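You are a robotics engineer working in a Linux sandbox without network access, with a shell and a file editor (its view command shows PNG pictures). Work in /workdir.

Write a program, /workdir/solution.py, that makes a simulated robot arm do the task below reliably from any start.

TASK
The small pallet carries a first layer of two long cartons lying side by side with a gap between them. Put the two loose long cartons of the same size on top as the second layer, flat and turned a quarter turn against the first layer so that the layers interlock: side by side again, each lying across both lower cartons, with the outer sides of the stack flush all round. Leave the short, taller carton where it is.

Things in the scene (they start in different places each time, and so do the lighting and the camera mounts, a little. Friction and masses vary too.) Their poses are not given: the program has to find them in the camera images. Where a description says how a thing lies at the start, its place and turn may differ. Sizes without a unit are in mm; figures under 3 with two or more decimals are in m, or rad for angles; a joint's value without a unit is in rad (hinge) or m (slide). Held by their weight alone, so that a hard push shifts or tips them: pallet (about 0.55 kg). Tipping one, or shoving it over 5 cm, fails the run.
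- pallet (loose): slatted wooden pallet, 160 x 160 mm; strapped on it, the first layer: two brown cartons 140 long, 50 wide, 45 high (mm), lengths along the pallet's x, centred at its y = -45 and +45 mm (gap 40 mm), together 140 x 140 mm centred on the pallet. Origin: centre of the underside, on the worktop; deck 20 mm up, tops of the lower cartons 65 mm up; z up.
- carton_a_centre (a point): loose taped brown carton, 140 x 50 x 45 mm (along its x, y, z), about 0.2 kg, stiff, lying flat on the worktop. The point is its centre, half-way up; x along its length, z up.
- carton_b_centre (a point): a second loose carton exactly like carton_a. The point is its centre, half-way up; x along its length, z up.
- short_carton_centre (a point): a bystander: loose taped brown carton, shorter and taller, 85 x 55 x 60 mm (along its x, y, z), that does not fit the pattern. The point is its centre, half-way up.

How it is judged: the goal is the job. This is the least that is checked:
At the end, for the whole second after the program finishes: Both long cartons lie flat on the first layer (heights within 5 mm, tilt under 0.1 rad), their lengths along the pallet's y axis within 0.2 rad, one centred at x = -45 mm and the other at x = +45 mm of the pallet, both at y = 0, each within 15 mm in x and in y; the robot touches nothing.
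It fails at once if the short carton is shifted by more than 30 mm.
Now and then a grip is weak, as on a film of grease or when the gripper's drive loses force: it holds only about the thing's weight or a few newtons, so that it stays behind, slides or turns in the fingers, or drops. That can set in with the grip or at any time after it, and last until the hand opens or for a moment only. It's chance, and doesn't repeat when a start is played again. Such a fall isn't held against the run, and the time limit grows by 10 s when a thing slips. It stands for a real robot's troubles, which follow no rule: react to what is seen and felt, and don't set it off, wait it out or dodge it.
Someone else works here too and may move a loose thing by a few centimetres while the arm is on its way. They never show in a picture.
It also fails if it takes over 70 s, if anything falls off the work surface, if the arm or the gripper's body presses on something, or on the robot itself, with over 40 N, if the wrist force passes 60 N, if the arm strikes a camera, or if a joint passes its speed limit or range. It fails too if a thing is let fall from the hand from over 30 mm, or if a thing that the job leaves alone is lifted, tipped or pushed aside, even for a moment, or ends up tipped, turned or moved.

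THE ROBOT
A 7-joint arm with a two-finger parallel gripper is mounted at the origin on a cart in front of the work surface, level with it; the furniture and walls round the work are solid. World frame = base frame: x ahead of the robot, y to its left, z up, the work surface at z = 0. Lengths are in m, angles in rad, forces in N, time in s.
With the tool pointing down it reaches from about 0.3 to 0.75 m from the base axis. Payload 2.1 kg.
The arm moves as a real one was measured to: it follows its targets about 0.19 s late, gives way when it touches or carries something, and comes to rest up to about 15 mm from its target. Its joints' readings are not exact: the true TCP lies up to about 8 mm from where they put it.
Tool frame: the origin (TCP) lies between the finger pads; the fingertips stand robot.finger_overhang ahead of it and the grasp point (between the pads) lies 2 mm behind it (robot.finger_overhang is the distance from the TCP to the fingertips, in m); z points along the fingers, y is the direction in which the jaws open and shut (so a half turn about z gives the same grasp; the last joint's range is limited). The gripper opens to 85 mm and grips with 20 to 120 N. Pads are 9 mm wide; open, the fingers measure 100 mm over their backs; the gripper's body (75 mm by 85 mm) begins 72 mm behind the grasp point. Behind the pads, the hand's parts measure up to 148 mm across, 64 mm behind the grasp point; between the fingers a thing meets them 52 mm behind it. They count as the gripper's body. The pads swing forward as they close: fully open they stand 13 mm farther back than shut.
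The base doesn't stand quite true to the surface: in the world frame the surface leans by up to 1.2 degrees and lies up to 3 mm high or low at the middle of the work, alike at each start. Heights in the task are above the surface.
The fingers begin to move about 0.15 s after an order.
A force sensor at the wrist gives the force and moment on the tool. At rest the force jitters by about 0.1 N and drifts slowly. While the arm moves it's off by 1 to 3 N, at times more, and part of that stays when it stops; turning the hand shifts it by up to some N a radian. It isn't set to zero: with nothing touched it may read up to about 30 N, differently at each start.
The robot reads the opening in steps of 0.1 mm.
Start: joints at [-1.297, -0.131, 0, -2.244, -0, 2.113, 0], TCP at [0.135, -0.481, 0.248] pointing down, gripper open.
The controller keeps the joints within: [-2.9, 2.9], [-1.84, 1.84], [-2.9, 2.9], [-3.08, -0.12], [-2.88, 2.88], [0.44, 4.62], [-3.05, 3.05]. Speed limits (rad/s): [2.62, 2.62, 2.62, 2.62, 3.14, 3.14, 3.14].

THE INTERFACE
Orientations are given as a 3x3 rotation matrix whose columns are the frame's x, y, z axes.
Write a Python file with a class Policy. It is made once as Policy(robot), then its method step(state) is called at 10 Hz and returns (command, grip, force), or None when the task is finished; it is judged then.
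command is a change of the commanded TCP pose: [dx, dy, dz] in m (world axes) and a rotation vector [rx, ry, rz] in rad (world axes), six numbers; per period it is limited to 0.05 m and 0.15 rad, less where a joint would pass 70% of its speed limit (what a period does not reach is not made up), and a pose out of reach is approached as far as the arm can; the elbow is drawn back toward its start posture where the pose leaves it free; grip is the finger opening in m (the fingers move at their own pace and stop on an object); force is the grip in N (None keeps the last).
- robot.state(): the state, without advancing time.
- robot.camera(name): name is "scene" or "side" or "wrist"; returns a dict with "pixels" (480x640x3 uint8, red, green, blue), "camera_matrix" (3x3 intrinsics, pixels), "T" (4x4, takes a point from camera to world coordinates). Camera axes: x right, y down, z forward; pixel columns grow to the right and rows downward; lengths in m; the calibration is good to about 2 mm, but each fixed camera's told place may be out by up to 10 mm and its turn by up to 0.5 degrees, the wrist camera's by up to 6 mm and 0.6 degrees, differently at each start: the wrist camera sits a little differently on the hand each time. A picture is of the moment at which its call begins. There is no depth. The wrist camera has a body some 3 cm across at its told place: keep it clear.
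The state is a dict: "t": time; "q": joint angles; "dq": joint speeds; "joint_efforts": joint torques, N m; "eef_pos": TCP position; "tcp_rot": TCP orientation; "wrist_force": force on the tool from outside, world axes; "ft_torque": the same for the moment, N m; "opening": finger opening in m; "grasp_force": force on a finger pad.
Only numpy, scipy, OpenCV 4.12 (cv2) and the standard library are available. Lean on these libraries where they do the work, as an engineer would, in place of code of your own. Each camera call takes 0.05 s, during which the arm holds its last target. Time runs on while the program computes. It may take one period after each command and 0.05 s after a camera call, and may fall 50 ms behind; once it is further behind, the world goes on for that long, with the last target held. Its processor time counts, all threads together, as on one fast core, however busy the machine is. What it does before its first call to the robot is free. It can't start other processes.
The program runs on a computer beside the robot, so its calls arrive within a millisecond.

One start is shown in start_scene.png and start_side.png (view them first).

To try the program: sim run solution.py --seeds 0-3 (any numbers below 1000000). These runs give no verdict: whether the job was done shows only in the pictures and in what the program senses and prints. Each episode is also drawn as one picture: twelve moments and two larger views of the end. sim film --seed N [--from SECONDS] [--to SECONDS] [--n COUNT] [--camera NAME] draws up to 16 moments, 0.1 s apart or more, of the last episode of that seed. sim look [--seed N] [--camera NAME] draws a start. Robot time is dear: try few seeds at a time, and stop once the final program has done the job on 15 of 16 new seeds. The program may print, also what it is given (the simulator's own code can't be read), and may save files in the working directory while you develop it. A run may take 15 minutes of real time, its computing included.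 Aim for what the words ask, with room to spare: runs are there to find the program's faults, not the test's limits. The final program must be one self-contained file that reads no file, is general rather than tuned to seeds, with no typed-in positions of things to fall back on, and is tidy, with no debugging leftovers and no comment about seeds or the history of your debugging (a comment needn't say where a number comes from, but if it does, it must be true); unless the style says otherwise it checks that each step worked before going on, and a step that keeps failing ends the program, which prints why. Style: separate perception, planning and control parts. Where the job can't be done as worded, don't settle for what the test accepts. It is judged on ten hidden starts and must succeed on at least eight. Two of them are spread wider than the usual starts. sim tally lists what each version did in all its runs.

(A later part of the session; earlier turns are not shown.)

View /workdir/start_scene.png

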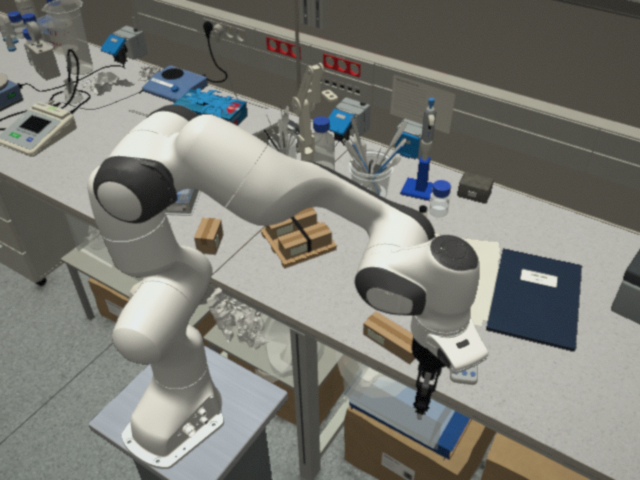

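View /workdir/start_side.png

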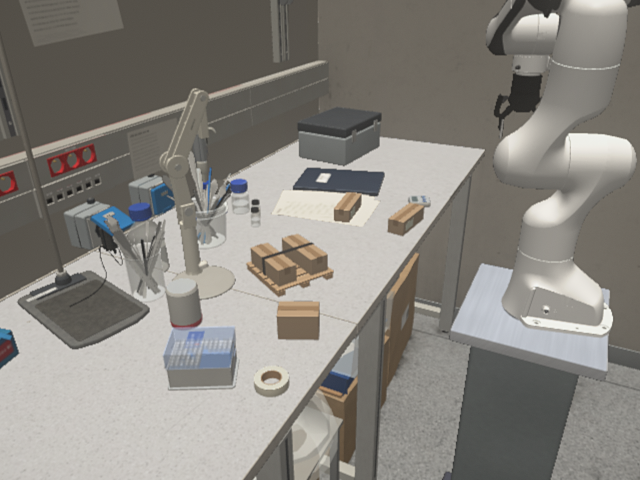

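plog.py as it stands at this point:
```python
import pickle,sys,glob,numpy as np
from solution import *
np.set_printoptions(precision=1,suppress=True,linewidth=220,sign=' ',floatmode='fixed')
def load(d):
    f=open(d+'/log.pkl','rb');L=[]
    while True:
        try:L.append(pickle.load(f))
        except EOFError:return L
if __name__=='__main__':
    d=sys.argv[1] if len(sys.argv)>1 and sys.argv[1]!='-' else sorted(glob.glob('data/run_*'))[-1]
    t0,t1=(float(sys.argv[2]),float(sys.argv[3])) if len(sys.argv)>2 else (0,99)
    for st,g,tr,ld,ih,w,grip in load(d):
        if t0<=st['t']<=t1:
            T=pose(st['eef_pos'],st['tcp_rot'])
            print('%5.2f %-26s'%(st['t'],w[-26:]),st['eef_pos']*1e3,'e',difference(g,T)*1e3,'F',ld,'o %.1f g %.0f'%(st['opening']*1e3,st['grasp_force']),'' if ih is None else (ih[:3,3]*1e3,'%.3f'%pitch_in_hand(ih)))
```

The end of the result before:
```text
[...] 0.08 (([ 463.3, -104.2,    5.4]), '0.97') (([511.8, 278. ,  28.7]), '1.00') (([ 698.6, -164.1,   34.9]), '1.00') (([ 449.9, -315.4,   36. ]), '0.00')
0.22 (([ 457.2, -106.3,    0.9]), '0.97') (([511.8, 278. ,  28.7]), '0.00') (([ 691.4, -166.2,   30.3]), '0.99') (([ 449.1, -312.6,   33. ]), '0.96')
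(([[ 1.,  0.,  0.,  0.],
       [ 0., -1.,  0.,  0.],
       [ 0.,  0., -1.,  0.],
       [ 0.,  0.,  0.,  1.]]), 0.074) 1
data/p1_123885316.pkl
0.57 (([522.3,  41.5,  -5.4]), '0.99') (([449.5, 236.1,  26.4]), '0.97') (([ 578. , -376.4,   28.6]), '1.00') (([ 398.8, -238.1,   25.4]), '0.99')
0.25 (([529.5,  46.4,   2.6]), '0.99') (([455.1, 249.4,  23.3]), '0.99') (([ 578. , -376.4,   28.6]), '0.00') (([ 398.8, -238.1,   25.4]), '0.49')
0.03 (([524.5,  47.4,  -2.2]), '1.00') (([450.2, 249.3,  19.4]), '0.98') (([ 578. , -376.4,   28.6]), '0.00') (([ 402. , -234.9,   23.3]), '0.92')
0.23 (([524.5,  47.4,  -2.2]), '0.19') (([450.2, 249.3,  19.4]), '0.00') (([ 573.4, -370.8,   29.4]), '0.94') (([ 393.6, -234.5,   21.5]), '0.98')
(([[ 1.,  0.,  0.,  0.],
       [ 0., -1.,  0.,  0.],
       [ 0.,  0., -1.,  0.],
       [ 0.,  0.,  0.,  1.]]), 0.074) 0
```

```bash
cd /workdir; sim run devsol.py --seeds 0; python3 plog.py
```

```text
seed 0: stopped at 70.00 s: out of time (70.0 s, 12.28 s of it while the program computed)
  peaks (forces smoothed over 0.04 s; joint_speed as a share of its limit): {'wrist_N': 8.93, 'joint_speed': 0.43}
  printed:
    DIR data/run_9218922861
     12.7 s  setback: the pallet is not where it was
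     36.7 s  carton off its slot by [-3.4 -1.9  7.4] mm, turned 0.002 rad, tilted 0.016 rad
     48.1 s  setback: the carton met something above its slot
     65.2 s  the carton has moved
     68.0 s  the carton has moved
     69.9 s  the carton has moved
     69.9 s  setback: the carton could not be reached
seed 0 drawn, picture: /workdir/pics/film_6_0.png
1 run
 0.05 survey/move                [ 135.4 -481.6  248.8] e [ 2.9  2.1  0.8  0.0  0.0  8.8] F [ 0.0  0.0  0.0] o 85.4 g 0 
 0.15 survey/move                [ 135.4 -481.6  248.8] e [ 11.5   8.4   3.3   0.0   0.0  35.1] F [-0.0  0.1 -0.1] o 85.4 g 0 
 0.25 survey/move                [ 136.0 -481.5  248.8] e [25.0 18.6  7.3  0.1 -0.1 76.9] F [-0.5 -0.1 -0.2] o 85.1 g 0 
 0.35 survey/move                [ 139.8 -480.4  248.8] e [ 40.4  31.6  12.8   0.4  -0.7 127.3] F [-1.1  0.9  0.6] o 84.9 g 0 
 0.45 survey/move                [ 149.5 -477.4  249.3] e [ 54.4  46.0  19.0   1.6  -1.7 175.1] F [-0.8 -0.5  0.5] o 84.9 g 0 
 0.55 survey/move                [ 165.6 -470.0  251.6] e [ 66.0  58.9  24.7   1.7  -4.3 216.2] F [-1.4 -0.2 -2.0] o 84.9 g 0 
 0.65 survey/move                [ 187.0 -457.4  256.3] e [ 75.4  69.0  28.7   2.3  -8.7 250.3] F [-1.7  0.9 -0.4] o 84.9 g 0 
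 0.75 survey/move                [ 212.9 -440.4  263.5] e [ 82.6  76.3  31.0   5.2 -13.2 277.3] F [-3.8 -2.2  0.7] o 84.9 g 0 
 0.85 survey/move                [ 242.9 -419.1  272.4] e [ 87.3  80.4  32.0   8.5 -14.0 297.8] F [-0.8 -2.5  0.3] o 84.9 g 0 
 0.95 survey/move                [ 274.7 -393.8  281.2] e [ 90.5  80.9  33.2  12.7 -12.2 310.9] F [-1.9 -1.9 -1.4] o 84.9 g 0 
 1.05 survey/move                [ 307.0 -365.9  289.7] e [ 92.8  78.3  34.6  17.3 -10.3 316.2] F [-1.3  0.3  0.4] o 84.9 g 0 
 1.15 survey/move                [ 339.8 -337.6  299.1] e [ 93.1  74.3  34.6  22.5  -7.7 313.4] F [-0.4  0.2 -0.3] o 84.9 g 0 
 1.25 survey/move                [ 371.9 -309.5  310.2] e [ 91.9  68.9  32.3  29.3  -3.2 302.9] F [-1.9  0.1 -0.3] o 84.9 g 0 
 1.35 survey/move                [ 402.7 -282.0  322.4] e [  88.7   61.7   28.1   36.0    2.9  284.5] F [-2.5  1.7 -2.6] o 84.9 g 0 
 1.45 survey/move                [ 433.0 -255.5  333.8] e [  82.3   52.6   23.4   36.8   10.5  259.2] F [-1.8 -1.9 -0.0] o 84.9 g 0 
 1.55 survey/move                [ 461.8 -230.7  343.6] e [  72.6   41.9   19.1   30.5   17.8  227.4] F [-2.0  1.1  0.6] o 84.9 g 0 
 1.65 survey/move                [ 488.2 -208.3  351.4] e [  60.3   29.9   15.3   18.4   23.5  190.1] F [-1.3  0.9  1.8] o 84.9 g 0 
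 1.75 survey/move                [ 510.9 -190.5  357.5] e [  46.2   18.4   11.6    8.6   25.6  146.9] F [-1.7  0.9 -0.3] o 84.9 g 0 
 1.85 survey/move                [ 529.3 -177.7  361.9] e [ 30.7   7.7   8.1   3.0  24.8  99.9] F [-0.9 -0.6 -0.5] o 84.9 g 0 
 1.95 survey/wait                [ 543.4 -169.0  364.6] e [16.6 -1.0  5.4 -1.4 23.0 59.3] F [-0.3 -0.5 -0.4] o 84.9 g 0 
 2.05 survey/wait                [ 553.0 -164.1  365.7] e [ 7.0 -5.9  4.3 -5.3 20.9 34.2] F [-0.7 -0.2  0.0] o 84.9 g 0 
 2.15 survey/wait                [ 557.6 -163.8  366.1] e [ 2.4 -6.2  3.9 -6.5 14.0 17.3] F [-2.4 -0.0 -0.7] o 84.9 g 0 
 2.25 survey/move                [ 560.0 -167.1  366.7] e [-0.2  2.6  3.3 -7.2  6.8  6.8] F [-2.0 -1.0  0.2] o 84.9 g 0 
 2.56 survey/move                [ 562.9 -172.1  368.7] e [-3.7 23.5  1.3 -9.3  2.4 -0.2] F [-2.3 -1.3  0.1] o 84.9 g 0 
 2.66 survey/move                [ 563.2 -170.4  368.8] e [-4.9 47.0  1.2 -9.3  1.4 -3.0] F [-2.5 -1.8 -0.0] o 84.9 g 0 
 2.76 survey/move                [ 564.5 -163.6  368.6] e [ -7.4  72.5   1.4  -9.8  -1.2 -14.3] F [-1.9 -1.5 -1.0] o 84.9 g 0 
 2.86 survey/move                [ 567.7 -148.0  368.4] e [-12.0  93.8   1.6 -10.4  -4.5 -24.9] F [-2.3 -3.4  0.2] o 84.9 g 0 
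 2.96 survey/move                [ 571.1 -123.3  368.5] e [-16.8 107.5   1.5  -8.9  -7.4 -30.7] F [-2.5 -2.5  0.7] o 84.9 g 0 
 3.06 survey/move                [572.7 -90.0 368.7] e [-19.8 111.1   1.3  -5.6 -10.7 -35.4] F [-1.7 -2.1  1.5] o 84.9 g 0 
 3.16 survey/move                [572.2 -51.1 369.4] e [-20.4 104.5   0.6  -0.7 -13.5 -39.4] F [-2.8 -1.7 -1.0] o 84.9 g 0 
 3.26 survey/move                [569.6 -10.6 370.2] e [-18.8  89.2  -0.2   4.7 -14.6 -42.6] F [-1.0 -0.7  0.3] o 84.9 g 0 
 3.36 survey/move                [ 566.0   27.4  371.1] e [-15.8  67.2  -1.1   9.0 -14.4 -44.5] F [-2.3 -1.8 -0.7] o 84.9 g 0 
 3.46 survey/move                [ 562.2   59.4  371.5] e [-12.2  40.6  -1.5  11.3 -13.6 -45.1] F [-2.4  0.3  0.3] o 84.9 g 0 
 3.56 survey/wait                [ 559.1   82.9  371.6] e [ -9.1  17.1  -1.6  11.8 -13.0 -44.5] F [-1.9 -1.1 -0.8] o 84.9 g 0 
 3.66 survey/wait                [ 556.9   96.4  371.5] e [ -6.9   3.6  -1.5  12.2 -12.8 -43.1] F [-3.1 -0.0 -0.7] o 84.9 g 0 
 3.76 survey/wait                [ 555.7  100.2  371.2] e [ -5.7  -0.2  -1.2  13.0 -13.5 -33.8] F [-2.2 -0.1  0.1] o 84.9 g 0 
 3.86 pick/move                  [ 554.5   96.7  370.4] e [ -4.6   7.0  -3.8  14.5 -14.5 -14.8] F [-2.2 -1.0 -0.1] o 84.9 g 0 
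 4.09 pick/move                  [ 552.5   90.7  369.8] e [ -2.6  23.9 -13.5  14.0 -13.9  15.7] F [-2.2 -1.3  0.1] o 84.9 g 0 
 4.19 pick/move                  [ 551.5   92.5  369.1] e [ -1.7  39.6 -29.0   8.7  -9.6  43.6] F [-1.9 -2.4  0.3] o 79.1 g 0 
 4.29 pick/move                  [ 551.0   99.7  365.4] e [ -1.4  55.4 -46.8   0.1   0.1  73.3] F [-2.6 -2.2  0.9] o 74.1 g 0 
 4.39 pick/move                  [ 549.5  113.1  356.7] e [ -0.1  69.2 -63.5  -6.7  10.4  99.3] F [-3.2 -1.1  0.6] o 73.9 g 0 
 4.49 pick/move                  [ 546.4  132.8  342.6] e [  2.8  79.4 -77.2 -15.5  17.2 120.7] F [-2.3 -0.9  0.3] o 73.9 g 0 
 4.59 pick/move                  [ 543.3  158.4  322.8] e [  5.7  84.5 -86.1 -28.7  18.7 136.7] F [-1.6 -2.1 -0.5] o 73.9 g 0 
 4.69 pick/move                  [ 540.3  187.5  298.0] e [  8.5  85.3 -89.1 -39.8  16.0 145.1] F [-3.6 -3.8  1.1] o 73.9 g 0 
 4.79 pick/move                  [ 538.0  216.9  270.1] e [ 10.5  83.2 -86.6 -41.1  13.3 144.0] F [-2.8 -2.2 -0.4] o 73.9 g 0 
 4.89 pick/move                  [ 535.4  246.1  240.3] e [ 13.0  76.9 -78.3 -38.7  10.5 133.8] F [-1.8 -2.1  1.2] o 73.9 g 0 
 4.99 pick/move                  [ 531.5  273.7  210.6] e [ 16.8  66.9 -64.9 -33.6   6.0 115.4] F [-0.6 -1.5 -0.3] o 73.9 g 0 
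 5.09 pick/move                  [ 528.0  299.8  184.6] e [ 20.2  51.6 -49.1 -29.3  -0.2  90.2] F [-3.6 -1.0 -2.5] o 73.9 g 0 
 5.19 pick/move                  [ 526.0  322.4  163.5] e [ 22.1  32.7 -31.4 -25.8  -6.8  61.1] F [-3.5 -3.0 -1.4] o 73.9 g 0 
 5.29 pick/wait                  [ 525.8  339.4  147.3] e [ 22.4  15.8 -15.2 -22.6 -13.0  35.8] F [-2.0 -1.8 -1.4] o 73.9 g 0 
 5.39 pick/wait                  [ 527.0  349.7  136.5] e [ 21.2   5.4  -4.4 -20.5 -17.8  21.7] F [-3.5 -0.2 -1.5] o 73.9 g 0 
 5.49 pick/reach_down            [ 532.8  354.1  132.0] e [ 12.3  10.0  -8.2 -16.7 -12.3  23.9] F [-0.3 -0.6  1.0] o 73.9 g 0 
 5.69 pick/reach_down            [ 549.5  356.2  132.6] e [ -5.2   6.5 -26.8 -16.4   9.1  29.6] F [ 1.2 -0.8  2.1] o 73.9 g 0 
 5.84 pick/reach_down            [ 551.0  359.9  129.9] e [ -7.5   1.4 -42.1 -14.7  10.8  25.4] F [ 1.1 -1.0  1.2] o 73.9 g 0 
 5.99 pick/reach_down            [ 545.9  362.4  118.5] e [ -3.2  -2.0 -47.5  -1.5   0.3  15.3] F [ 0.9  0.3  1.7] o 73.9 g 0 
 6.14 pick/reach_down            [ 545.2  362.8  101.1] e [ -3.4  -2.9 -41.9   4.4  -5.0  12.8] F [-0.5 -0.2  1.2] o 73.9 g 0 
 6.29 pick/reach_down            [ 546.9  361.9   82.4] e [ -5.6  -1.5 -23.5   5.2  -6.8  15.8] F [-0.6 -1.7  1.3] o 73.9 g 0 
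 6.44 pick/reach_down            [ 547.7  361.2   66.2] e [-6.7 -0.6 -7.7  4.0 -5.9 16.4] F [ 0.0 -0.6 -0.1] o 73.9 g 0 
 6.59 pick/reach_down            [ 546.7  361.0   57.6] e [-5.9 -0.1  0.7  4.8 -4.0 12.7] F [ 0.2 -0.8  0.0] o 73.9 g 0 
 6.74 pick/reach_down            [ 545.9  362.1   55.1] e [-5.4 -0.9  3.1  5.2  1.0  6.1] F [ 0.3 -0.6  1.1] o 73.9 g 0 
 6.89 pick/reach_down            [ 545.2  363.0   53.6] e [-4.8 -1.6  4.7  6.4  4.5 -0.2] F [ 0.3 -0.7  1.5] o 73.9 g 0 
 7.04 pick/reach_down            [ 545.1  363.1   52.7] e [-4.7 -1.4  5.8  8.3  7.3 -4.4] F [ 0.3 -0.6  1.0] o 73.9 g 0 
 7.19 pick/reach_down            [ 545.0  362.1   52.9] e [-4.7 -0.3  5.7 11.1  9.6 -7.3] F [ 0.4 -0.4  1.2] o 73.9 g 0 
 7.34 pick/reach_down            [ 544.8  360.7   54.8] e [ -4.6   1.0   3.7  14.0  12.4 -10.1] F [ 0.9 -0.9  1.0] o 73.9 g 0 
 7.49 pick/reach_down            [ 544.0  360.3   57.1] e [ -3.8   1.5   1.5  12.6  12.5 -10.0] F [ 0.5 -0.6  1.2] o 73.9 g 0 
 7.64 pick/reach_down            [ 542.4  360.5   58.9] e [-2.6  0.7 -9.2  8.5  9.4 -7.4] F [ 0.4 -0.7  0.9] o 73.9 g 0 
 7.79 pick/reach_down            [ 540.9  360.6   59.6] e [ -1.5  -0.1 -18.8   4.8   5.3  -4.2] F [ 0.7 -0.3  1.2] o 73.9 g 0 
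 7.94 pick/reach_down            [ 539.2  359.9   56.8] e [ -0.2   0.1 -24.9   3.0   2.6  -1.7] F [ 0.3 -0.3  1.5] o 73.9 g 0 
 8.09 pick/reach_down            [ 536.6  357.9   51.2] e [  2.2   2.2 -19.3   2.6   1.5   0.5] F [ 0.2 -0.3  1.4] o 73.9 g 0 
 8.24 pick/reach_down            [ 534.9  356.5   44.0] e [  3.6   3.6 -12.0   2.0   1.1   2.0] F [ 0.3 -0.7  1.2] o 73.9 g 0 
 8.39 pick/reach_down            [ 534.3  356.3   38.2] e [ 4.0  3.9 -6.2  1.8 -0.8  2.8] F [ 0.3 -0.9  1.3] o 73.9 g 0 
 8.54 pick/reach_down            [ 534.2  356.7   34.7] e [ 3.9  3.6 -2.7  0.8 -0.8  2.8] F [ 0.6 -0.6  0.9] o 73.9 g 0 
 8.69 pick/reach_down            [ 533.9  357.1   32.1] e [ 4.1  3.3 -0.2  0.4 -1.1  1.7] F [ 0.3 -0.8  0.9] o 73.9 g 0 
 8.84 pick/reach_down            [ 533.7  357.4   31.1] e [ 4.2  3.0  0.8  0.2 -1.0  0.9] F [ 0.3 -0.6  0.9] o 73.9 g 0 
 8.99 pick/reach_down            [ 534.2  358.0   31.2] e [ 3.6  2.4  0.8 -0.3 -0.2  0.1] F [ 0.2 -1.0  1.4] o 73.9 g 0 
 9.14 pick/reach_down            [ 535.8  359.2   31.8] e [ 2.2  1.2 -0.3 -1.9  2.0 -0.8] F [ 0.4 -0.7  1.3] o 73.9 g 0 
 9.29 pick/set_fingers/wait      [ 537.4  360.2   32.0] e [ 0.6  0.2 -0.6 -3.3  3.9 -0.8] F [ 0.5 -0.8  0.9] o 73.9 g 0 
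 9.44 pick/set_fingers/wait      [ 538.5  360.9   31.7] e [-0.6 -0.5 -0.3 -4.0  4.7 -0.5] F [ 0.2 -0.5  1.4] o 73.9 g 0 
 9.54 pick/set_fingers/wait      [ 538.9  361.1   31.2] e [-0.9 -0.7  0.2 -4.1  4.7 -0.3] F [ 0.5 -0.7  0.5] o 68.1 g 0 
 9.64 pick/set_fingers/wait      [ 539.0  361.2   30.9] e [-1.1 -0.8  0.5 -4.1  4.4 -0.2] F [ 0.9 -1.8  2.0] o 53.1 g 1 
 9.74 pick/set_fingers/wait      [ 540.3  362.0   32.6] e [-2.3 -1.6 -1.2 -6.1  6.1 -0.0] F [ 0.5 -0.7 -0.2] o 47.6 g 62 
 9.84 pick/move                  [ 540.1  361.8   31.7] e [-2.1 -1.4  3.9 -2.7  3.5 -0.1] F [ 1.1 -0.5  1.0] o 47.6 g 62 (array([-1.1,  0.0, 10.1]), '0.085')
 9.99 pick/move                  [ 540.2  361.9   31.7] e [-2.2 -1.5 15.9  4.7 -1.2 -0.3] F [-0.6 -1.7  3.6] o 47.6 g 62 (array([-1.1,  0.0, 10.1]), '0.085')
10.14 pick/move                  [ 540.2  361.9   31.7] e [-2.3 -1.5 33.7 15.1 -8.4 -0.7] F [-0.4 -1.4  1.8] o 47.6 g 62 (array([-1.2,  0.0, 10.1]), '0.085')
10.29 pick/move                  [ 540.7  362.7   32.9] e [ -2.8  -2.3  53.6  24.7 -16.3  -0.9] F [ 0.4 -1.1 -1.2] o 47.6 g 62 (array([-1.2,  0.0, 10.2]), '0.085')
10.44 pick/move                  [ 543.9  365.4   42.2] e [ -6.0  -5.0  65.3  26.4 -15.5  -0.9] F [ 0.0  0.5 -1.4] o 47.6 g 62 (array([-1.2,  0.0, 10.2]), '0.085')
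10.59 pick/move                  [ 548.0  368.3   61.9] e [-10.1  -7.9  63.5  23.5  -9.9  -0.7] F [ 0.6 -0.6 -0.6] o 47.6 g 62 (array([-1.1,  0.0, 10.2]), '0.085')
10.74 pick/move                  [ 550.7  370.4   86.1] e [-12.8 -10.0  51.2  18.4  -3.8  -0.4] F [ 1.2 -1.7  0.0] o 47.6 g 62 (array([-1.1,  0.0, 10.2]), '0.085')
10.89 pick/move                  [ 551.4  371.2  108.1] e [-13.4 -10.8  33.4  10.0   3.3  -0.3] F [ 1.4 -1.1 -0.3] o 47.6 g 62 (array([-1.1,  0.0, 10.2]), '0.086')
11.04 place/move                 [ 548.1  369.0  124.2] e [-11.0 -12.8  17.3   1.5   8.3   4.4] F [ 1.0 -1.1 -0.1] o 47.6 g 62 (array([-1.1,  0.0, 10.2]), '0.085')
11.19 place/move                 [ 542.9  365.0  133.8] e [ -8.2 -21.1   7.7  -4.5  13.1  18.3] F [-0.3 -0.2 -0.8] o 47.6 g 62 (array([-1.1,  0.0, 10.2]), '0.085')
11.29 place/move                 [ 539.4  361.4  136.3] e [ -8.7 -37.3   5.2  -9.2  19.1  38.7] F [-0.1 -0.5 -0.5] o 47.6 g 62 (array([-1.1,  0.0, 10.2]), '0.085')
11.39 place/move                 [ 535.7  354.2  136.4] e [-10.3 -56.5   5.1 -12.9  23.9  60.5] F [ 0.1  0.1 -0.8] o 47.6 g 62 (array([-1.1,  0.0, 10.2]), '0.085')
11.49 place/move                 [ 532.5  341.0  135.4] e [-13.5 -74.8   6.2 -15.7  27.6  81.0] F [-0.0  1.1 -3.0] o 47.6 g 62 (array([-1.1,  0.0, 10.2]), '0.085')
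11.59 place/move                 [ 530.0  320.3  134.2] e [-17.9 -89.3   7.4 -17.8  30.1  98.6] F [-0.3  1.0 -0.8] o 47.6 g 62 (array([-1.1,  0.0, 10.2]), '0.085')
11.69 place/move                 [ 527.3  292.4  133.4] e [-22.7 -98.5   8.2 -19.3  31.2 112.1] F [ 0.1 -1.7  0.7] o 47.6 g 62 (array([-1.1,  0.0, 10.2]), '0.085')
11.79 place/move                 [ 523.6  258.9  133.2] e [ -26.4 -101.9    8.4  -21.3   30.2  121.2] F [-0.4 -1.2 -0.3] o 47.6 g 62 (array([-1.1,  0.0, 10.2]), '0.085')
11.89 place/move                 [ 518.1  222.0  133.5] e [ -28.0 -100.3    8.1  -25.4   26.1  126.0] F [ 0.9 -2.8 -2.0] o 47.6 g 62 (array([-1.1,  0.0, 10.2]), '0.085')
11.99 place/move                 [ 510.9  184.3  134.1] e [-27.1 -94.2   7.5 -32.0  19.0 126.6] F [ 0.8 -1.2 -0.9] o 47.6 g 62 (array([-1.1,  0.0, 10.2]), '0.085')
12.09 place/move                 [ 502.4  147.9  134.7] e [-23.8 -84.0   7.0 -40.4  10.0 122.4] F [ 1.7 -1.1 -1.5] o 47.6 g 62 (array([-1.1,  0.0, 10.2]), '0.085')
12.19 place/move                 [ 493.7  112.9  135.3] e [-19.1 -68.9   6.3 -42.1   2.2 109.8] F [ 0.4 -3.0 -0.3] o 47.6 g 62 (array([-1.1,  0.0, 10.2]), '0.085')
12.29 place/move                 [ 485.2   81.6  135.9] e [-13.1 -49.9   5.7 -38.6  -5.4  90.7] F [ 0.5 -1.7 -1.3] o 47.6 g 62 (array([-1.1,  0.0, 10.2]), '0.085')
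12.39 place/move                 [ 477.6   56.1  136.5] e [ -6.3 -28.6   5.1 -32.8 -13.5  67.2] F [-0.9 -1.5 -1.6] o 47.6 g 62 (array([-1.1,  0.0, 10.2]), '0.085')
12.49 place/wait                 [ 471.3   38.0  137.1] e [ -0.0 -10.5   4.6 -27.8 -20.6  45.7] F [-0.5 -1.1 -0.8] o 47.6 g 62 (array([-1.1,  0.0, 10.2]), '0.085')
12.59 place/wait                 [ 466.9   27.9  137.6] e [  4.4  -0.4   4.0 -25.2 -24.9  31.7] F [ 0.0 -2.1 -0.6] o 47.6 g 62 (array([-1.1,  0.0, 10.2]), '0.085')
12.69 recover/relax              [ 464.6   24.6  138.3] e [ 0.0  0.0  0.0  0.0  0.0  0.0] F [ 0.1 -2.3 -0.7] o 47.6 g 62 (array([-1.2, -0.1,  8.8]), '0.085')
12.93 recover/wait               [ 464.0   28.0  139.9] e [  0.6  -3.4  -1.6  10.0   4.0 -24.7] F [ 0.6 -1.3 -0.4] o 47.6 g 62 (array([-1.2, -0.1,  8.8]), '0.085')
< truncated lines 121-397 >
....4  -9.7 -14.6] F [ 0.6  1.3  0.0] o 47.7 g 62 (array([-3.5, -0.2,  6.9]), '0.070')
52.90 recover/put_back           [ 479.8 -227.5   78.0] e [ -0.8  -4.9 -21.5  -6.5  -9.7 -14.7] F [ 0.6  0.3  0.4] o 47.7 g 62 (array([-3.5, -0.2,  6.9]), '0.070')
53.00 recover/put_back           [ 479.8 -227.5   73.0] e [ -0.8  -4.9 -21.5  -6.6  -9.6 -14.8] F [ 0.1  1.0  0.8] o 47.7 g 62 (array([-3.5, -0.2,  6.9]), '0.070')
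53.10 recover/put_back           [ 479.8 -227.5   68.0] e [ -0.8  -4.9 -21.6  -6.7  -9.5 -14.9] F [ 0.0  1.1  0.7] o 47.7 g 62 (array([-3.5, -0.2,  6.9]), '0.070')
53.20 recover/put_back           [ 479.9 -227.5   63.1] e [ -0.8  -5.0 -21.6  -6.8  -9.4 -15.0] F [ 0.6  0.6  0.7] o 47.7 g 62 (array([-3.5, -0.2,  6.9]), '0.070')
53.30 recover/put_back           [ 479.9 -227.5   58.1] e [ -0.9  -5.0 -21.6  -6.9  -9.4 -15.1] F [ 0.2  0.7  0.3] o 47.7 g 62 (array([-3.5, -0.2,  6.9]), '0.070')
53.40 recover/put_back           [ 479.9 -227.4   53.1] e [ -0.9  -5.0 -21.7  -7.0  -9.3 -15.2] F [ 0.1  0.9  0.4] o 47.7 g 62 (array([-3.5, -0.2,  6.9]), '0.070')
53.50 recover/put_back/wait      [ 479.9 -227.4   48.1] e [ -0.9  -5.0 -16.7  -7.1  -9.2 -15.3] F [-0.6  0.6  0.2] o 47.7 g 62 (array([-3.5, -0.2,  6.9]), '0.070')
53.60 recover/put_back/wait      [ 479.8 -227.3   43.2] e [ -0.8  -5.1 -11.7  -7.2  -9.2 -15.4] F [ 0.0  0.9 -0.7] o 47.7 g 62 (array([-3.5, -0.2,  6.9]), '0.070')
53.70 recover/set_fingers/wait   [ 479.4 -227.1   39.0] e [ -0.4  -5.3  -7.5  -7.6 -10.1 -15.4] F [ 0.5  1.3 -0.1] o 47.7 g 62 (array([-3.5, -0.2,  6.9]), '0.070')
53.80 recover/set_fingers/wait   [ 479.1 -227.0   36.7] e [ -0.1  -5.5  -5.3  -8.3 -10.8 -15.3] F [ 0.1  1.0 -0.2] o 47.7 g 62 (array([-3.5, -0.2,  6.9]), '0.070')
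53.90 recover/set_fingers/wait   [ 479.1 -226.9   36.3] e [ -0.1  -5.5  -4.9  -8.6 -10.5 -15.1] F [-0.0  0.9  2.7] o 53.7 g 0 (array([-3.5, -0.2,  6.9]), '0.070')
54.00 recover/set_fingers/wait   [ 480.0 -227.3   36.6] e [ -0.9  -5.2  -5.2  -7.6  -7.5 -14.9] F [ 0.3  0.9  2.4] o 68.6 g 0 (array([-3.5, -0.2,  6.9]), '0.070')
54.10 recover/move               [ 480.3 -227.3   36.7] e [ -1.2  -5.1  -0.4  -7.6  -6.4 -14.8] F [ 0.4  0.8  2.4] o 70.0 g 0 
54.20 recover/move               [ 480.3 -227.3   36.7] e [ -1.3  -5.1  13.5  -7.9  -5.9 -14.7] F [ 0.4  0.9  2.5] o 70.0 g 0 
54.30 recover/move               [ 480.4 -228.0   37.0] e [ -1.4  -4.4  34.2  -7.4  -4.8 -13.6] F [ 0.8  1.0  2.2] o 70.0 g 0 
54.40 recover/move               [ 481.3 -229.8   39.8] e [ -2.3  -2.7  55.9  -5.2   0.2 -11.2] F [ 0.5  1.4  1.6] o 70.0 g 0 
54.50 recover/move               [ 483.9 -232.0   49.0] e [-4.8 -0.5 71.3 -1.8  9.7 -9.0] F [-0.0  1.2  0.6] o 70.0 g 0 
54.60 recover/move               [ 485.9 -232.8   66.1] e [-6.9  0.4 75.1 -3.0 13.0 -8.1] F [ 0.4 -0.6  1.5] o 70.0 g 0 
54.70 recover/move               [ 488.2 -233.0   90.1] e [-9.2  0.6 65.0 -5.5 15.9 -8.3] F [-0.3  1.5  2.8] o 70.0 g 0 
54.80 recover/move               [ 489.8 -232.8  116.9] e [-10.8   0.4  43.1  -7.5  20.4  -8.9] F [ 1.1  0.1  3.0] o 70.0 g 0 
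54.90 recover/move               [ 490.1 -232.3  141.1] e [-10.7  -0.0  20.0  -8.0  26.3 -22.4] F [ 0.7 -0.4  3.1] o 70.0 g 0 
55.00 recover/move               [ 489.1 -231.7  157.8] e [ -8.7  -0.5   6.5  -6.7  32.8 -61.3] F [-0.0  0.7  4.2] o 70.0 g 0 
55.10 recover/move               [ 486.4 -230.7  165.7] e [  -4.5   -1.2    3.9   -7.2   33.0 -121.5] F [ 0.1  0.6  3.0] o 75.9 g 0 
55.20 recover/move               [ 483.4 -229.8  167.4] e [   0.7   -1.8    9.1   -9.5   28.5 -184.0] F [ 0.3  1.0  2.4] o 84.9 g 0 
55.30 recover/move               [ 481.2 -229.1  167.5] e [   5.4   -2.0   17.5  -10.2   24.4 -243.4] F [ 0.1  0.2  2.1] o 84.9 g 0 
55.40 recover/move               [ 480.9 -228.6  169.6] e [   8.6   -2.0   25.0  -10.1   22.2 -295.0] F [-0.0  1.1  2.7] o 84.9 g 0 
55.50 recover/move               [ 482.5 -228.2  175.1] e [  10.1   -1.8   29.6   -9.3   21.4 -335.5] F [-0.1  1.0  3.1] o 84.9 g 0 
55.60 recover/move               [ 485.2 -227.8  183.7] e [  10.6   -1.7   31.5   -8.0   21.5 -362.2] F [ 0.2  0.7  1.9] o 84.9 g 0 
55.70 recover/move               [ 488.3 -227.3  194.0] e [  10.6   -1.7   31.4   -6.8   21.5 -373.7] F [ 0.2  1.2  1.1] o 84.9 g 0 
55.80 recover/move               [ 491.5 -226.9  205.1] e [  10.3   -1.6   29.9   -6.2   21.3 -369.3] F [-0.4  2.9  1.1] o 84.9 g 0 
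55.90 recover/move               [ 494.6 -226.6  216.2] e [   9.8   -1.5   27.3   -5.9   20.2 -349.5] F [ 0.7  2.6  2.6] o 84.9 g 0 
56.00 recover/move               [ 497.5 -226.5  226.7] e [   9.0   -1.1   23.7   -5.7   18.6 -315.1] F [-0.4  2.3  2.9] o 84.9 g 0 
56.10 recover/move               [ 500.2 -226.6  236.4] e [   7.9   -0.7   19.3   -5.7   16.6 -267.5] F [ 0.3  1.8  2.5] o 84.9 g 0 
56.20 recover/move               [ 502.6 -226.9  244.7] e [   6.5   -0.3   14.2   -6.0   14.8 -208.8] F [-0.4  2.5  1.6] o 84.9 g 0 
56.30 recover/move               [ 504.6 -227.1  251.7] e [   4.9   -0.0    8.3   -6.8   13.5 -141.5] F [-0.4  3.0  1.0] o 84.9 g 0 
56.40 recover/wait               [ 506.0 -227.3  256.9] e [  3.4   0.2   3.1  -7.6  12.8 -81.7] F [ 0.3  2.8  2.8] o 84.9 g 0 
56.50 recover/wait               [ 506.9 -227.5  260.1] e [  2.5   0.3  -0.1  -8.0  12.5 -44.6] F [ 0.1  2.7  2.9] o 84.9 g 0 
56.60 recover/wait               [ 507.1 -227.1  261.6] e [  2.3  -0.1  -1.6  -8.8  11.0 -20.1] F [ 0.2  3.4  2.2] o 84.9 g 0 
56.70 pick/move                  [ 507.3 -226.1  262.2] e [  2.0  -1.1  -2.7  -9.5   9.3 -12.6] F [ 0.2  3.5  2.8] o 84.9 g 0 
61.23 pick/move                  [ 507.5 -224.6  262.2] e [  1.3  -2.7  -4.3  -9.6   7.7 -26.0] F [ 0.0  3.2  2.5] o 84.9 g 0 
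61.33 pick/move                  [ 507.4 -224.8  262.2] e [  0.6  -2.7  -6.9  -7.7   6.9 -66.4] F [ 0.1  3.6  2.6] o 79.1 g 0 
61.43 pick/move                  [ 507.1 -225.4  261.6] e [  -0.1   -2.3  -10.0   -3.9    3.7 -112.7] F [-0.6  2.9  3.4] o 74.1 g 0 
61.53 pick/move                  [ 506.4 -226.2  259.7] e [  -0.8   -1.8  -12.5   -0.4   -2.5 -155.1] F [-0.2  3.2  2.9] o 73.9 g 0 
61.63 pick/move                  [ 505.8 -226.5  256.5] e [  -1.8   -1.8  -14.6    0.1  -10.3 -196.5] F [ 0.2  3.3  2.6] o 73.9 g 0 
61.73 pick/move                  [ 505.3 -226.3  253.0] e [  -3.1   -2.3  -17.2   -1.8  -17.9 -237.0] F [ 0.9  3.6  1.9] o 73.9 g 0 
61.83 pick/move                  [ 504.9 -226.2  249.4] e [  -4.7   -2.9  -20.2   -3.8  -25.1 -274.1] F [ 0.6  3.9  2.6] o 73.9 g 0 
61.93 pick/move                  [ 504.7 -226.4  244.9] e [  -6.5   -3.1  -22.8   -4.1  -29.1 -306.3] F [ 0.5  4.1  3.1] o 73.9 g 0 
62.03 pick/move                  [ 503.7 -227.0  238.9] e [  -7.7   -3.0  -24.4   -3.9  -31.7 -332.4] F [-0.4  4.1  2.1] o 73.9 g 0 
62.13 pick/move                  [ 501.9 -227.9  232.0] e [  -8.3   -2.5  -25.2   -3.9  -34.0 -351.8] F [ 1.7  2.8  3.3] o 73.9 g 0 
62.23 pick/move                  [ 499.8 -228.8  224.5] e [  -8.5   -2.1  -25.5   -4.4  -35.7 -364.2] F [ 2.0  4.5  3.2] o 73.9 g 0 
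62.33 pick/move                  [ 497.5 -229.5  216.7] e [  -8.5   -1.9  -25.5   -5.3  -36.8 -369.4] F [ 1.0  4.5  3.2] o 73.9 g 0 
62.43 pick/move                  [ 495.2 -230.0  208.9] e [  -8.4   -1.9  -25.1   -6.7  -37.0 -367.2] F [ 1.9  6.3  3.0] o 73.9 g 0 
62.53 pick/move                  [ 492.9 -230.2  201.0] e [  -8.1   -2.0  -24.4   -8.7  -36.5 -357.6] F [ 2.8  4.7  3.5] o 73.9 g 0 
62.63 pick/move                  [ 490.5 -230.4  193.3] e [  -7.8   -2.3  -23.3  -10.8  -35.5 -340.9] F [ 1.7  4.7  2.9] o 73.9 g 0 
62.73 pick/move                  [ 488.0 -230.8  185.8] e [  -7.1   -2.3  -21.8  -11.9  -35.0 -317.7] F [ 2.8  3.3  2.3] o 73.9 g 0 
62.83 pick/move                  [ 485.6 -231.3  178.6] e [  -6.2   -2.1  -20.0  -12.2  -34.6 -288.3] F [ 2.7  3.6  2.1] o 73.9 g 0 
62.93 pick/move                  [ 483.2 -231.7  172.0] e [  -5.2   -2.0  -17.9  -12.0  -34.2 -253.2] F [ 2.7  4.1  2.8] o 73.9 g 0 
63.03 pick/move                  [ 481.1 -232.1  166.0] e [  -4.1   -1.8  -15.5  -11.5  -33.9 -213.2] F [ 1.5  3.7  3.5] o 73.9 g 0 
63.13 pick/move                  [ 479.2 -232.4  160.8] e [  -3.0   -1.7  -12.9  -10.7  -33.4 -168.8] F [ 3.3  5.0  2.7] o 73.9 g 0 
63.23 pick/move                  [ 477.6 -232.7  156.4] e [  -1.9   -1.5  -10.1   -9.7  -33.0 -120.9] F [ 3.1  4.1  1.7] o 73.9 g 0 
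63.33 pick/move                  [ 476.4 -232.9  152.9] e [ -0.9  -1.3  -7.1  -8.4 -32.5 -70.5] F [ 3.1  3.6  1.9] o 73.9 g 0 
63.43 pick/wait                  [ 475.6 -232.9  150.4] e [  0.0  -1.3  -4.6  -7.3 -32.1 -27.4] F [ 3.2  4.5  2.7] o 73.9 g 0 
63.53 pick/wait                  [ 475.1 -232.9  149.0] e [  0.5  -1.3  -3.2  -6.7 -31.7  -1.3] F [ 3.0  4.0  2.6] o 73.9 g 0 
63.63 pick/reach_down            [ 476.1 -233.4  148.1] e [ -2.2   3.2 -17.9  -4.0 -24.4  15.3] F [ 0.4 -0.3 -0.3] o 73.9 g 0 
63.83 pick/reach_down            [ 476.7 -234.4  145.3] e [ -2.2   3.6 -33.0   1.1 -12.3  18.6] F [ 0.2  0.0 -0.2] o 73.9 g 0 
63.98 pick/reach_down            [ 475.0 -233.4  138.7] e [  0.1   2.1 -44.5   3.1  -6.7  17.8] F [-0.7  0.1  0.5] o 73.9 g 0 
64.13 pick/reach_down            [ 472.8 -232.1  124.0] e [  3.0   0.6 -46.9   3.8  -4.6  17.1] F [-0.2  1.7  0.3] o 73.9 g 0 
64.28 pick/reach_down            [ 472.2 -231.6  105.4] e [  4.1   0.2 -40.6   3.7  -5.1  16.3] F [-0.7 -0.0  0.3] o 73.9 g 0 
64.43 pick/reach_down            [ 472.6 -231.8   86.9] e [  3.8   0.8 -22.7   3.7  -6.1  15.9] F [ 0.8  0.2  0.4] o 73.9 g 0 
64.58 pick/reach_down/move       [ 473.5 -232.2   70.9] e [ 2.8  1.4 -1.2  4.1 -6.2 14.9] F [ 0.7  0.5 -0.5] o 73.9 g 0 
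64.73 pick/reach_down/move       [ 473.3 -231.9   61.5] e [ 2.5  1.7 23.3  3.6 -7.7 14.2] F [ 0.6 -0.0 -0.5] o 73.9 g 0 
64.83 pick/reach_down/move       [ 473.6 -231.5   60.7] e [ 1.6  2.0 44.7  3.4 -7.7 13.2] F [-0.0 -0.1 -0.5] o 73.9 g 0 
64.93 pick/reach_down/move       [ 476.4 -231.7   63.8] e [-1.8  2.9 62.2  5.7 -1.4 11.5] F [ 0.2  0.4 -0.5] o 73.9 g 0 
65.03 pick/reach_down/move       [ 480.1 -232.1   73.1] e [-5.9  3.8 68.0  8.6  6.1  9.9] F [-0.1 -0.1 -1.4] o 73.9 g 0 
65.13 pick/reach_down/move       [ 482.3 -232.3   89.7] e [-8.3  4.2 57.0  9.2  8.2  9.4] F [-0.6 -0.8 -0.8] o 73.9 g 0 
65.23 pick/move                  [ 483.7 -232.4  110.3] e [-9.6  4.7 35.9 10.3 11.2 10.0] F [-0.3 -0.9 -0.3] o 73.9 g 0 
65.33 pick/wait                  [ 483.9 -232.1  128.6] e [-9.8  4.4 17.7 12.2 16.2 10.1] F [ 0.4 -1.2  2.7] o 73.9 g 0 
65.43 pick/wait                  [ 482.3 -231.2  139.6] e [-8.1  3.4  6.6 12.2 16.5 10.3] F [ 0.6 -0.0  0.1] o 73.9 g 0 
65.53 pick/reach_down            [ 480.2 -230.2  144.0] e [ -5.2   2.8 -15.6  10.2  11.8   8.2] F [ 0.1  0.2 -0.2] o 73.9 g 0 
65.73 pick/reach_down            [ 477.4 -229.0  144.0] e [ -2.0   1.0 -33.7   6.4   2.8   5.6] F [-0.1  0.4 -1.0] o 73.9 g 0 
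65.88 pick/reach_down            [ 472.5 -226.6  138.6] e [  3.4  -1.8 -46.3   1.3  -8.3   3.8] F [-0.4  0.7 -0.7] o 73.9 g 0 
66.03 pick/reach_down            [ 469.2 -224.9  125.2] e [  7.2  -3.9 -50.1  -1.3 -13.5   2.6] F [-0.1  0.3 -2.0] o 73.9 g 0 
66.18 pick/reach_down            [ 468.5 -224.3  106.6] e [  8.2  -3.9 -31.7  -2.1 -15.2   1.5] F [-1.1  0.0 -1.2] o 73.9 g 0 
66.33 pick/reach_down            [ 468.8 -224.3   87.7] e [  8.1  -3.3 -13.3  -2.8 -16.6   1.1] F [-0.7  0.9 -2.6] o 73.9 g 0 
66.48 pick/reach_down            [ 469.7 -224.9   75.7] e [  7.4  -2.2  -1.3  -2.3 -15.7   1.6] F [-0.2  0.9 -2.1] o 73.9 g 0 
66.63 pick/reach_down            [ 471.4 -225.7   71.3] e [  5.9  -0.5   3.4   0.1 -10.2   1.5] F [-0.0  0.6 -1.6] o 73.9 g 0 
66.78 pick/reach_down            [ 472.8 -226.2   70.5] e [ 5.1 -0.1 -7.3  2.0 -5.6  1.0] F [-0.2  0.3 -1.6] o 73.9 g 0 
66.93 pick/reach_down            [ 474.6 -226.2   71.5] e [  3.6  -0.2 -17.2   3.2  -2.3  -0.1] F [-0.2  0.7 -1.3] o 73.9 g 0 
67.08 pick/reach_down            [ 476.3 -226.2   69.0] e [  2.3  -0.3 -23.6   5.0   2.6  -1.5] F [ 0.0  0.3 -1.4] o 73.9 g 0 
67.23 pick/reach_down/move       [ 476.7 -226.0   60.4] e [  1.8  -0.3 -10.1   4.9   2.9  -2.4] F [-0.4  1.0 -0.5] o 73.9 g 0 
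67.38 pick/reach_down/move       [ 476.7 -226.0   50.2] e [ 1.4  0.2 14.1  3.7  0.5 -2.7] F [ 0.0  0.7 -1.8] o 73.9 g 0 
67.48 pick/reach_down/move       [ 476.8 -226.2   45.6] e [ 0.7  1.0 38.9  2.2 -2.7 -2.7] F [-0.8  0.3 -2.2] o 73.9 g 0 
67.58 pick/reach_down/move       [ 479.2 -227.2   46.6] e [-2.4  2.9 60.2  3.7  0.7 -2.7] F [-0.8  0.5 -1.9] o 73.9 g 0 
67.68 pick/reach_down/move       [ 483.7 -229.1   53.5] e [-7.4  5.5 73.4  6.5  6.9 -2.8] F [-1.5 -0.5 -2.2] o 73.9 g 0 
67.78 pick/reach_down/move       [ 486.7 -230.3   67.8] e [-10.9   7.1  73.1   7.0   7.3  -2.7] F [ 0.0 -0.6 -3.3] o 73.9 g 0 
67.88 pick/reach_down/move       [ 488.9 -231.0   88.4] e [-13.2   8.0  57.5   7.7   8.0  -2.5] F [ 0.2  0.1 -2.3] o 73.9 g 0 
67.98 pick/move                  [ 489.8 -231.1  110.5] e [-14.1   8.2  35.5   9.2  11.0  -2.3] F [-0.2 -1.3  0.5] o 73.9 g 0 
68.08 pick/wait                  [ 489.3 -230.5  128.1] e [-13.6   7.7  17.9  11.2  15.2  -2.2] F [-0.8  0.1 -0.7] o 73.9 g 0 
68.18 pick/wait                  [ 487.4 -229.4  138.1] e [-11.7   6.6   7.9  10.8  14.2  -2.2] F [-0.8 -0.0  0.3] o 73.9 g 0 
68.28 pick/reach_down            [ 484.4 -227.8  141.4] e [ -9.0   1.3 -12.2   8.5   9.1  -3.4] F [-0.1 -0.1 -0.5] o 73.9 g 0 
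68.48 pick/reach_down            [ 480.0 -225.7  140.8] e [ -4.3  -1.8 -30.3   4.5   0.3  -2.9] F [ 0.8  0.1 -0.2] o 73.9 g 0 
68.63 pick/reach_down            [ 474.0 -224.4  135.6] e [  2.1  -3.7 -43.5  -0.5 -10.7  -1.1] F [ 0.8  0.4 -0.6] o 73.9 g 0 
68.78 pick/reach_down            [ 469.3 -224.3  123.4] e [  7.3  -4.3 -48.4  -2.7 -14.4  -1.2] F [ 0.8  0.3  0.1] o 73.9 g 0 
68.93 pick/reach_down            [ 467.9 -224.2  105.2] e [  8.7  -3.9 -30.6  -3.6 -15.2  -1.9] F [-0.6  0.2 -0.6] o 73.9 g 0 
69.08 pick/reach_down            [ 468.0 -224.3   86.1] e [  8.8  -3.4 -11.7  -4.7 -16.5  -1.8] F [-0.3  0.6 -1.2] o 73.9 g 0 
69.23 pick/reach_down/move       [ 469.0 -224.7   73.9] e [  7.7  -2.7   5.3  -4.4 -15.3  -2.3] F [ 0.4  0.3 -1.3] o 73.9 g 0 
69.38 pick/reach_down/move       [ 470.7 -225.4   69.6] e [ 5.6 -1.6 22.5 -2.2 -9.8 -2.5] F [ 0.2  0.4 -1.2] o 73.9 g 0 
69.48 pick/reach_down/move       [ 471.6 -225.8   69.5] e [ 4.2 -0.5 40.3 -1.0 -7.2 -2.6] F [-0.2  0.9 -1.3] o 73.9 g 0 
69.58 pick/reach_down/move       [ 475.1 -227.5   72.4] e [ 0.1  1.7 55.0  2.2 -0.4 -2.6] F [ 0.2  0.4 -1.2] o 73.9 g 0 
69.68 pick/reach_down/move       [ 479.7 -229.7   80.0] e [-4.8  4.4 60.4  6.3  8.2 -2.4] F [ 1.0  0.3 -1.6] o 73.9 g 0 
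69.78 pick/reach_down/move       [ 482.2 -230.9   93.2] e [-7.5  5.8 51.9  7.7 10.2 -2.0] F [ 1.4  0.4 -1.3] o 73.9 g 0 
69.88 recover/relax              [ 483.7 -231.5  110.2] e [ 0.0  0.0  0.0  0.0  0.0  0.0] F [ 1.6 -0.1  0.7] o 73.9 g 0 
69.98 recover/wait               [ 484.2 -231.6  125.3] e [ -0.5   0.0 -15.2   2.2   4.4   0.1] F [ 0.9  1.4  0.9] o 73.9 g 0
```

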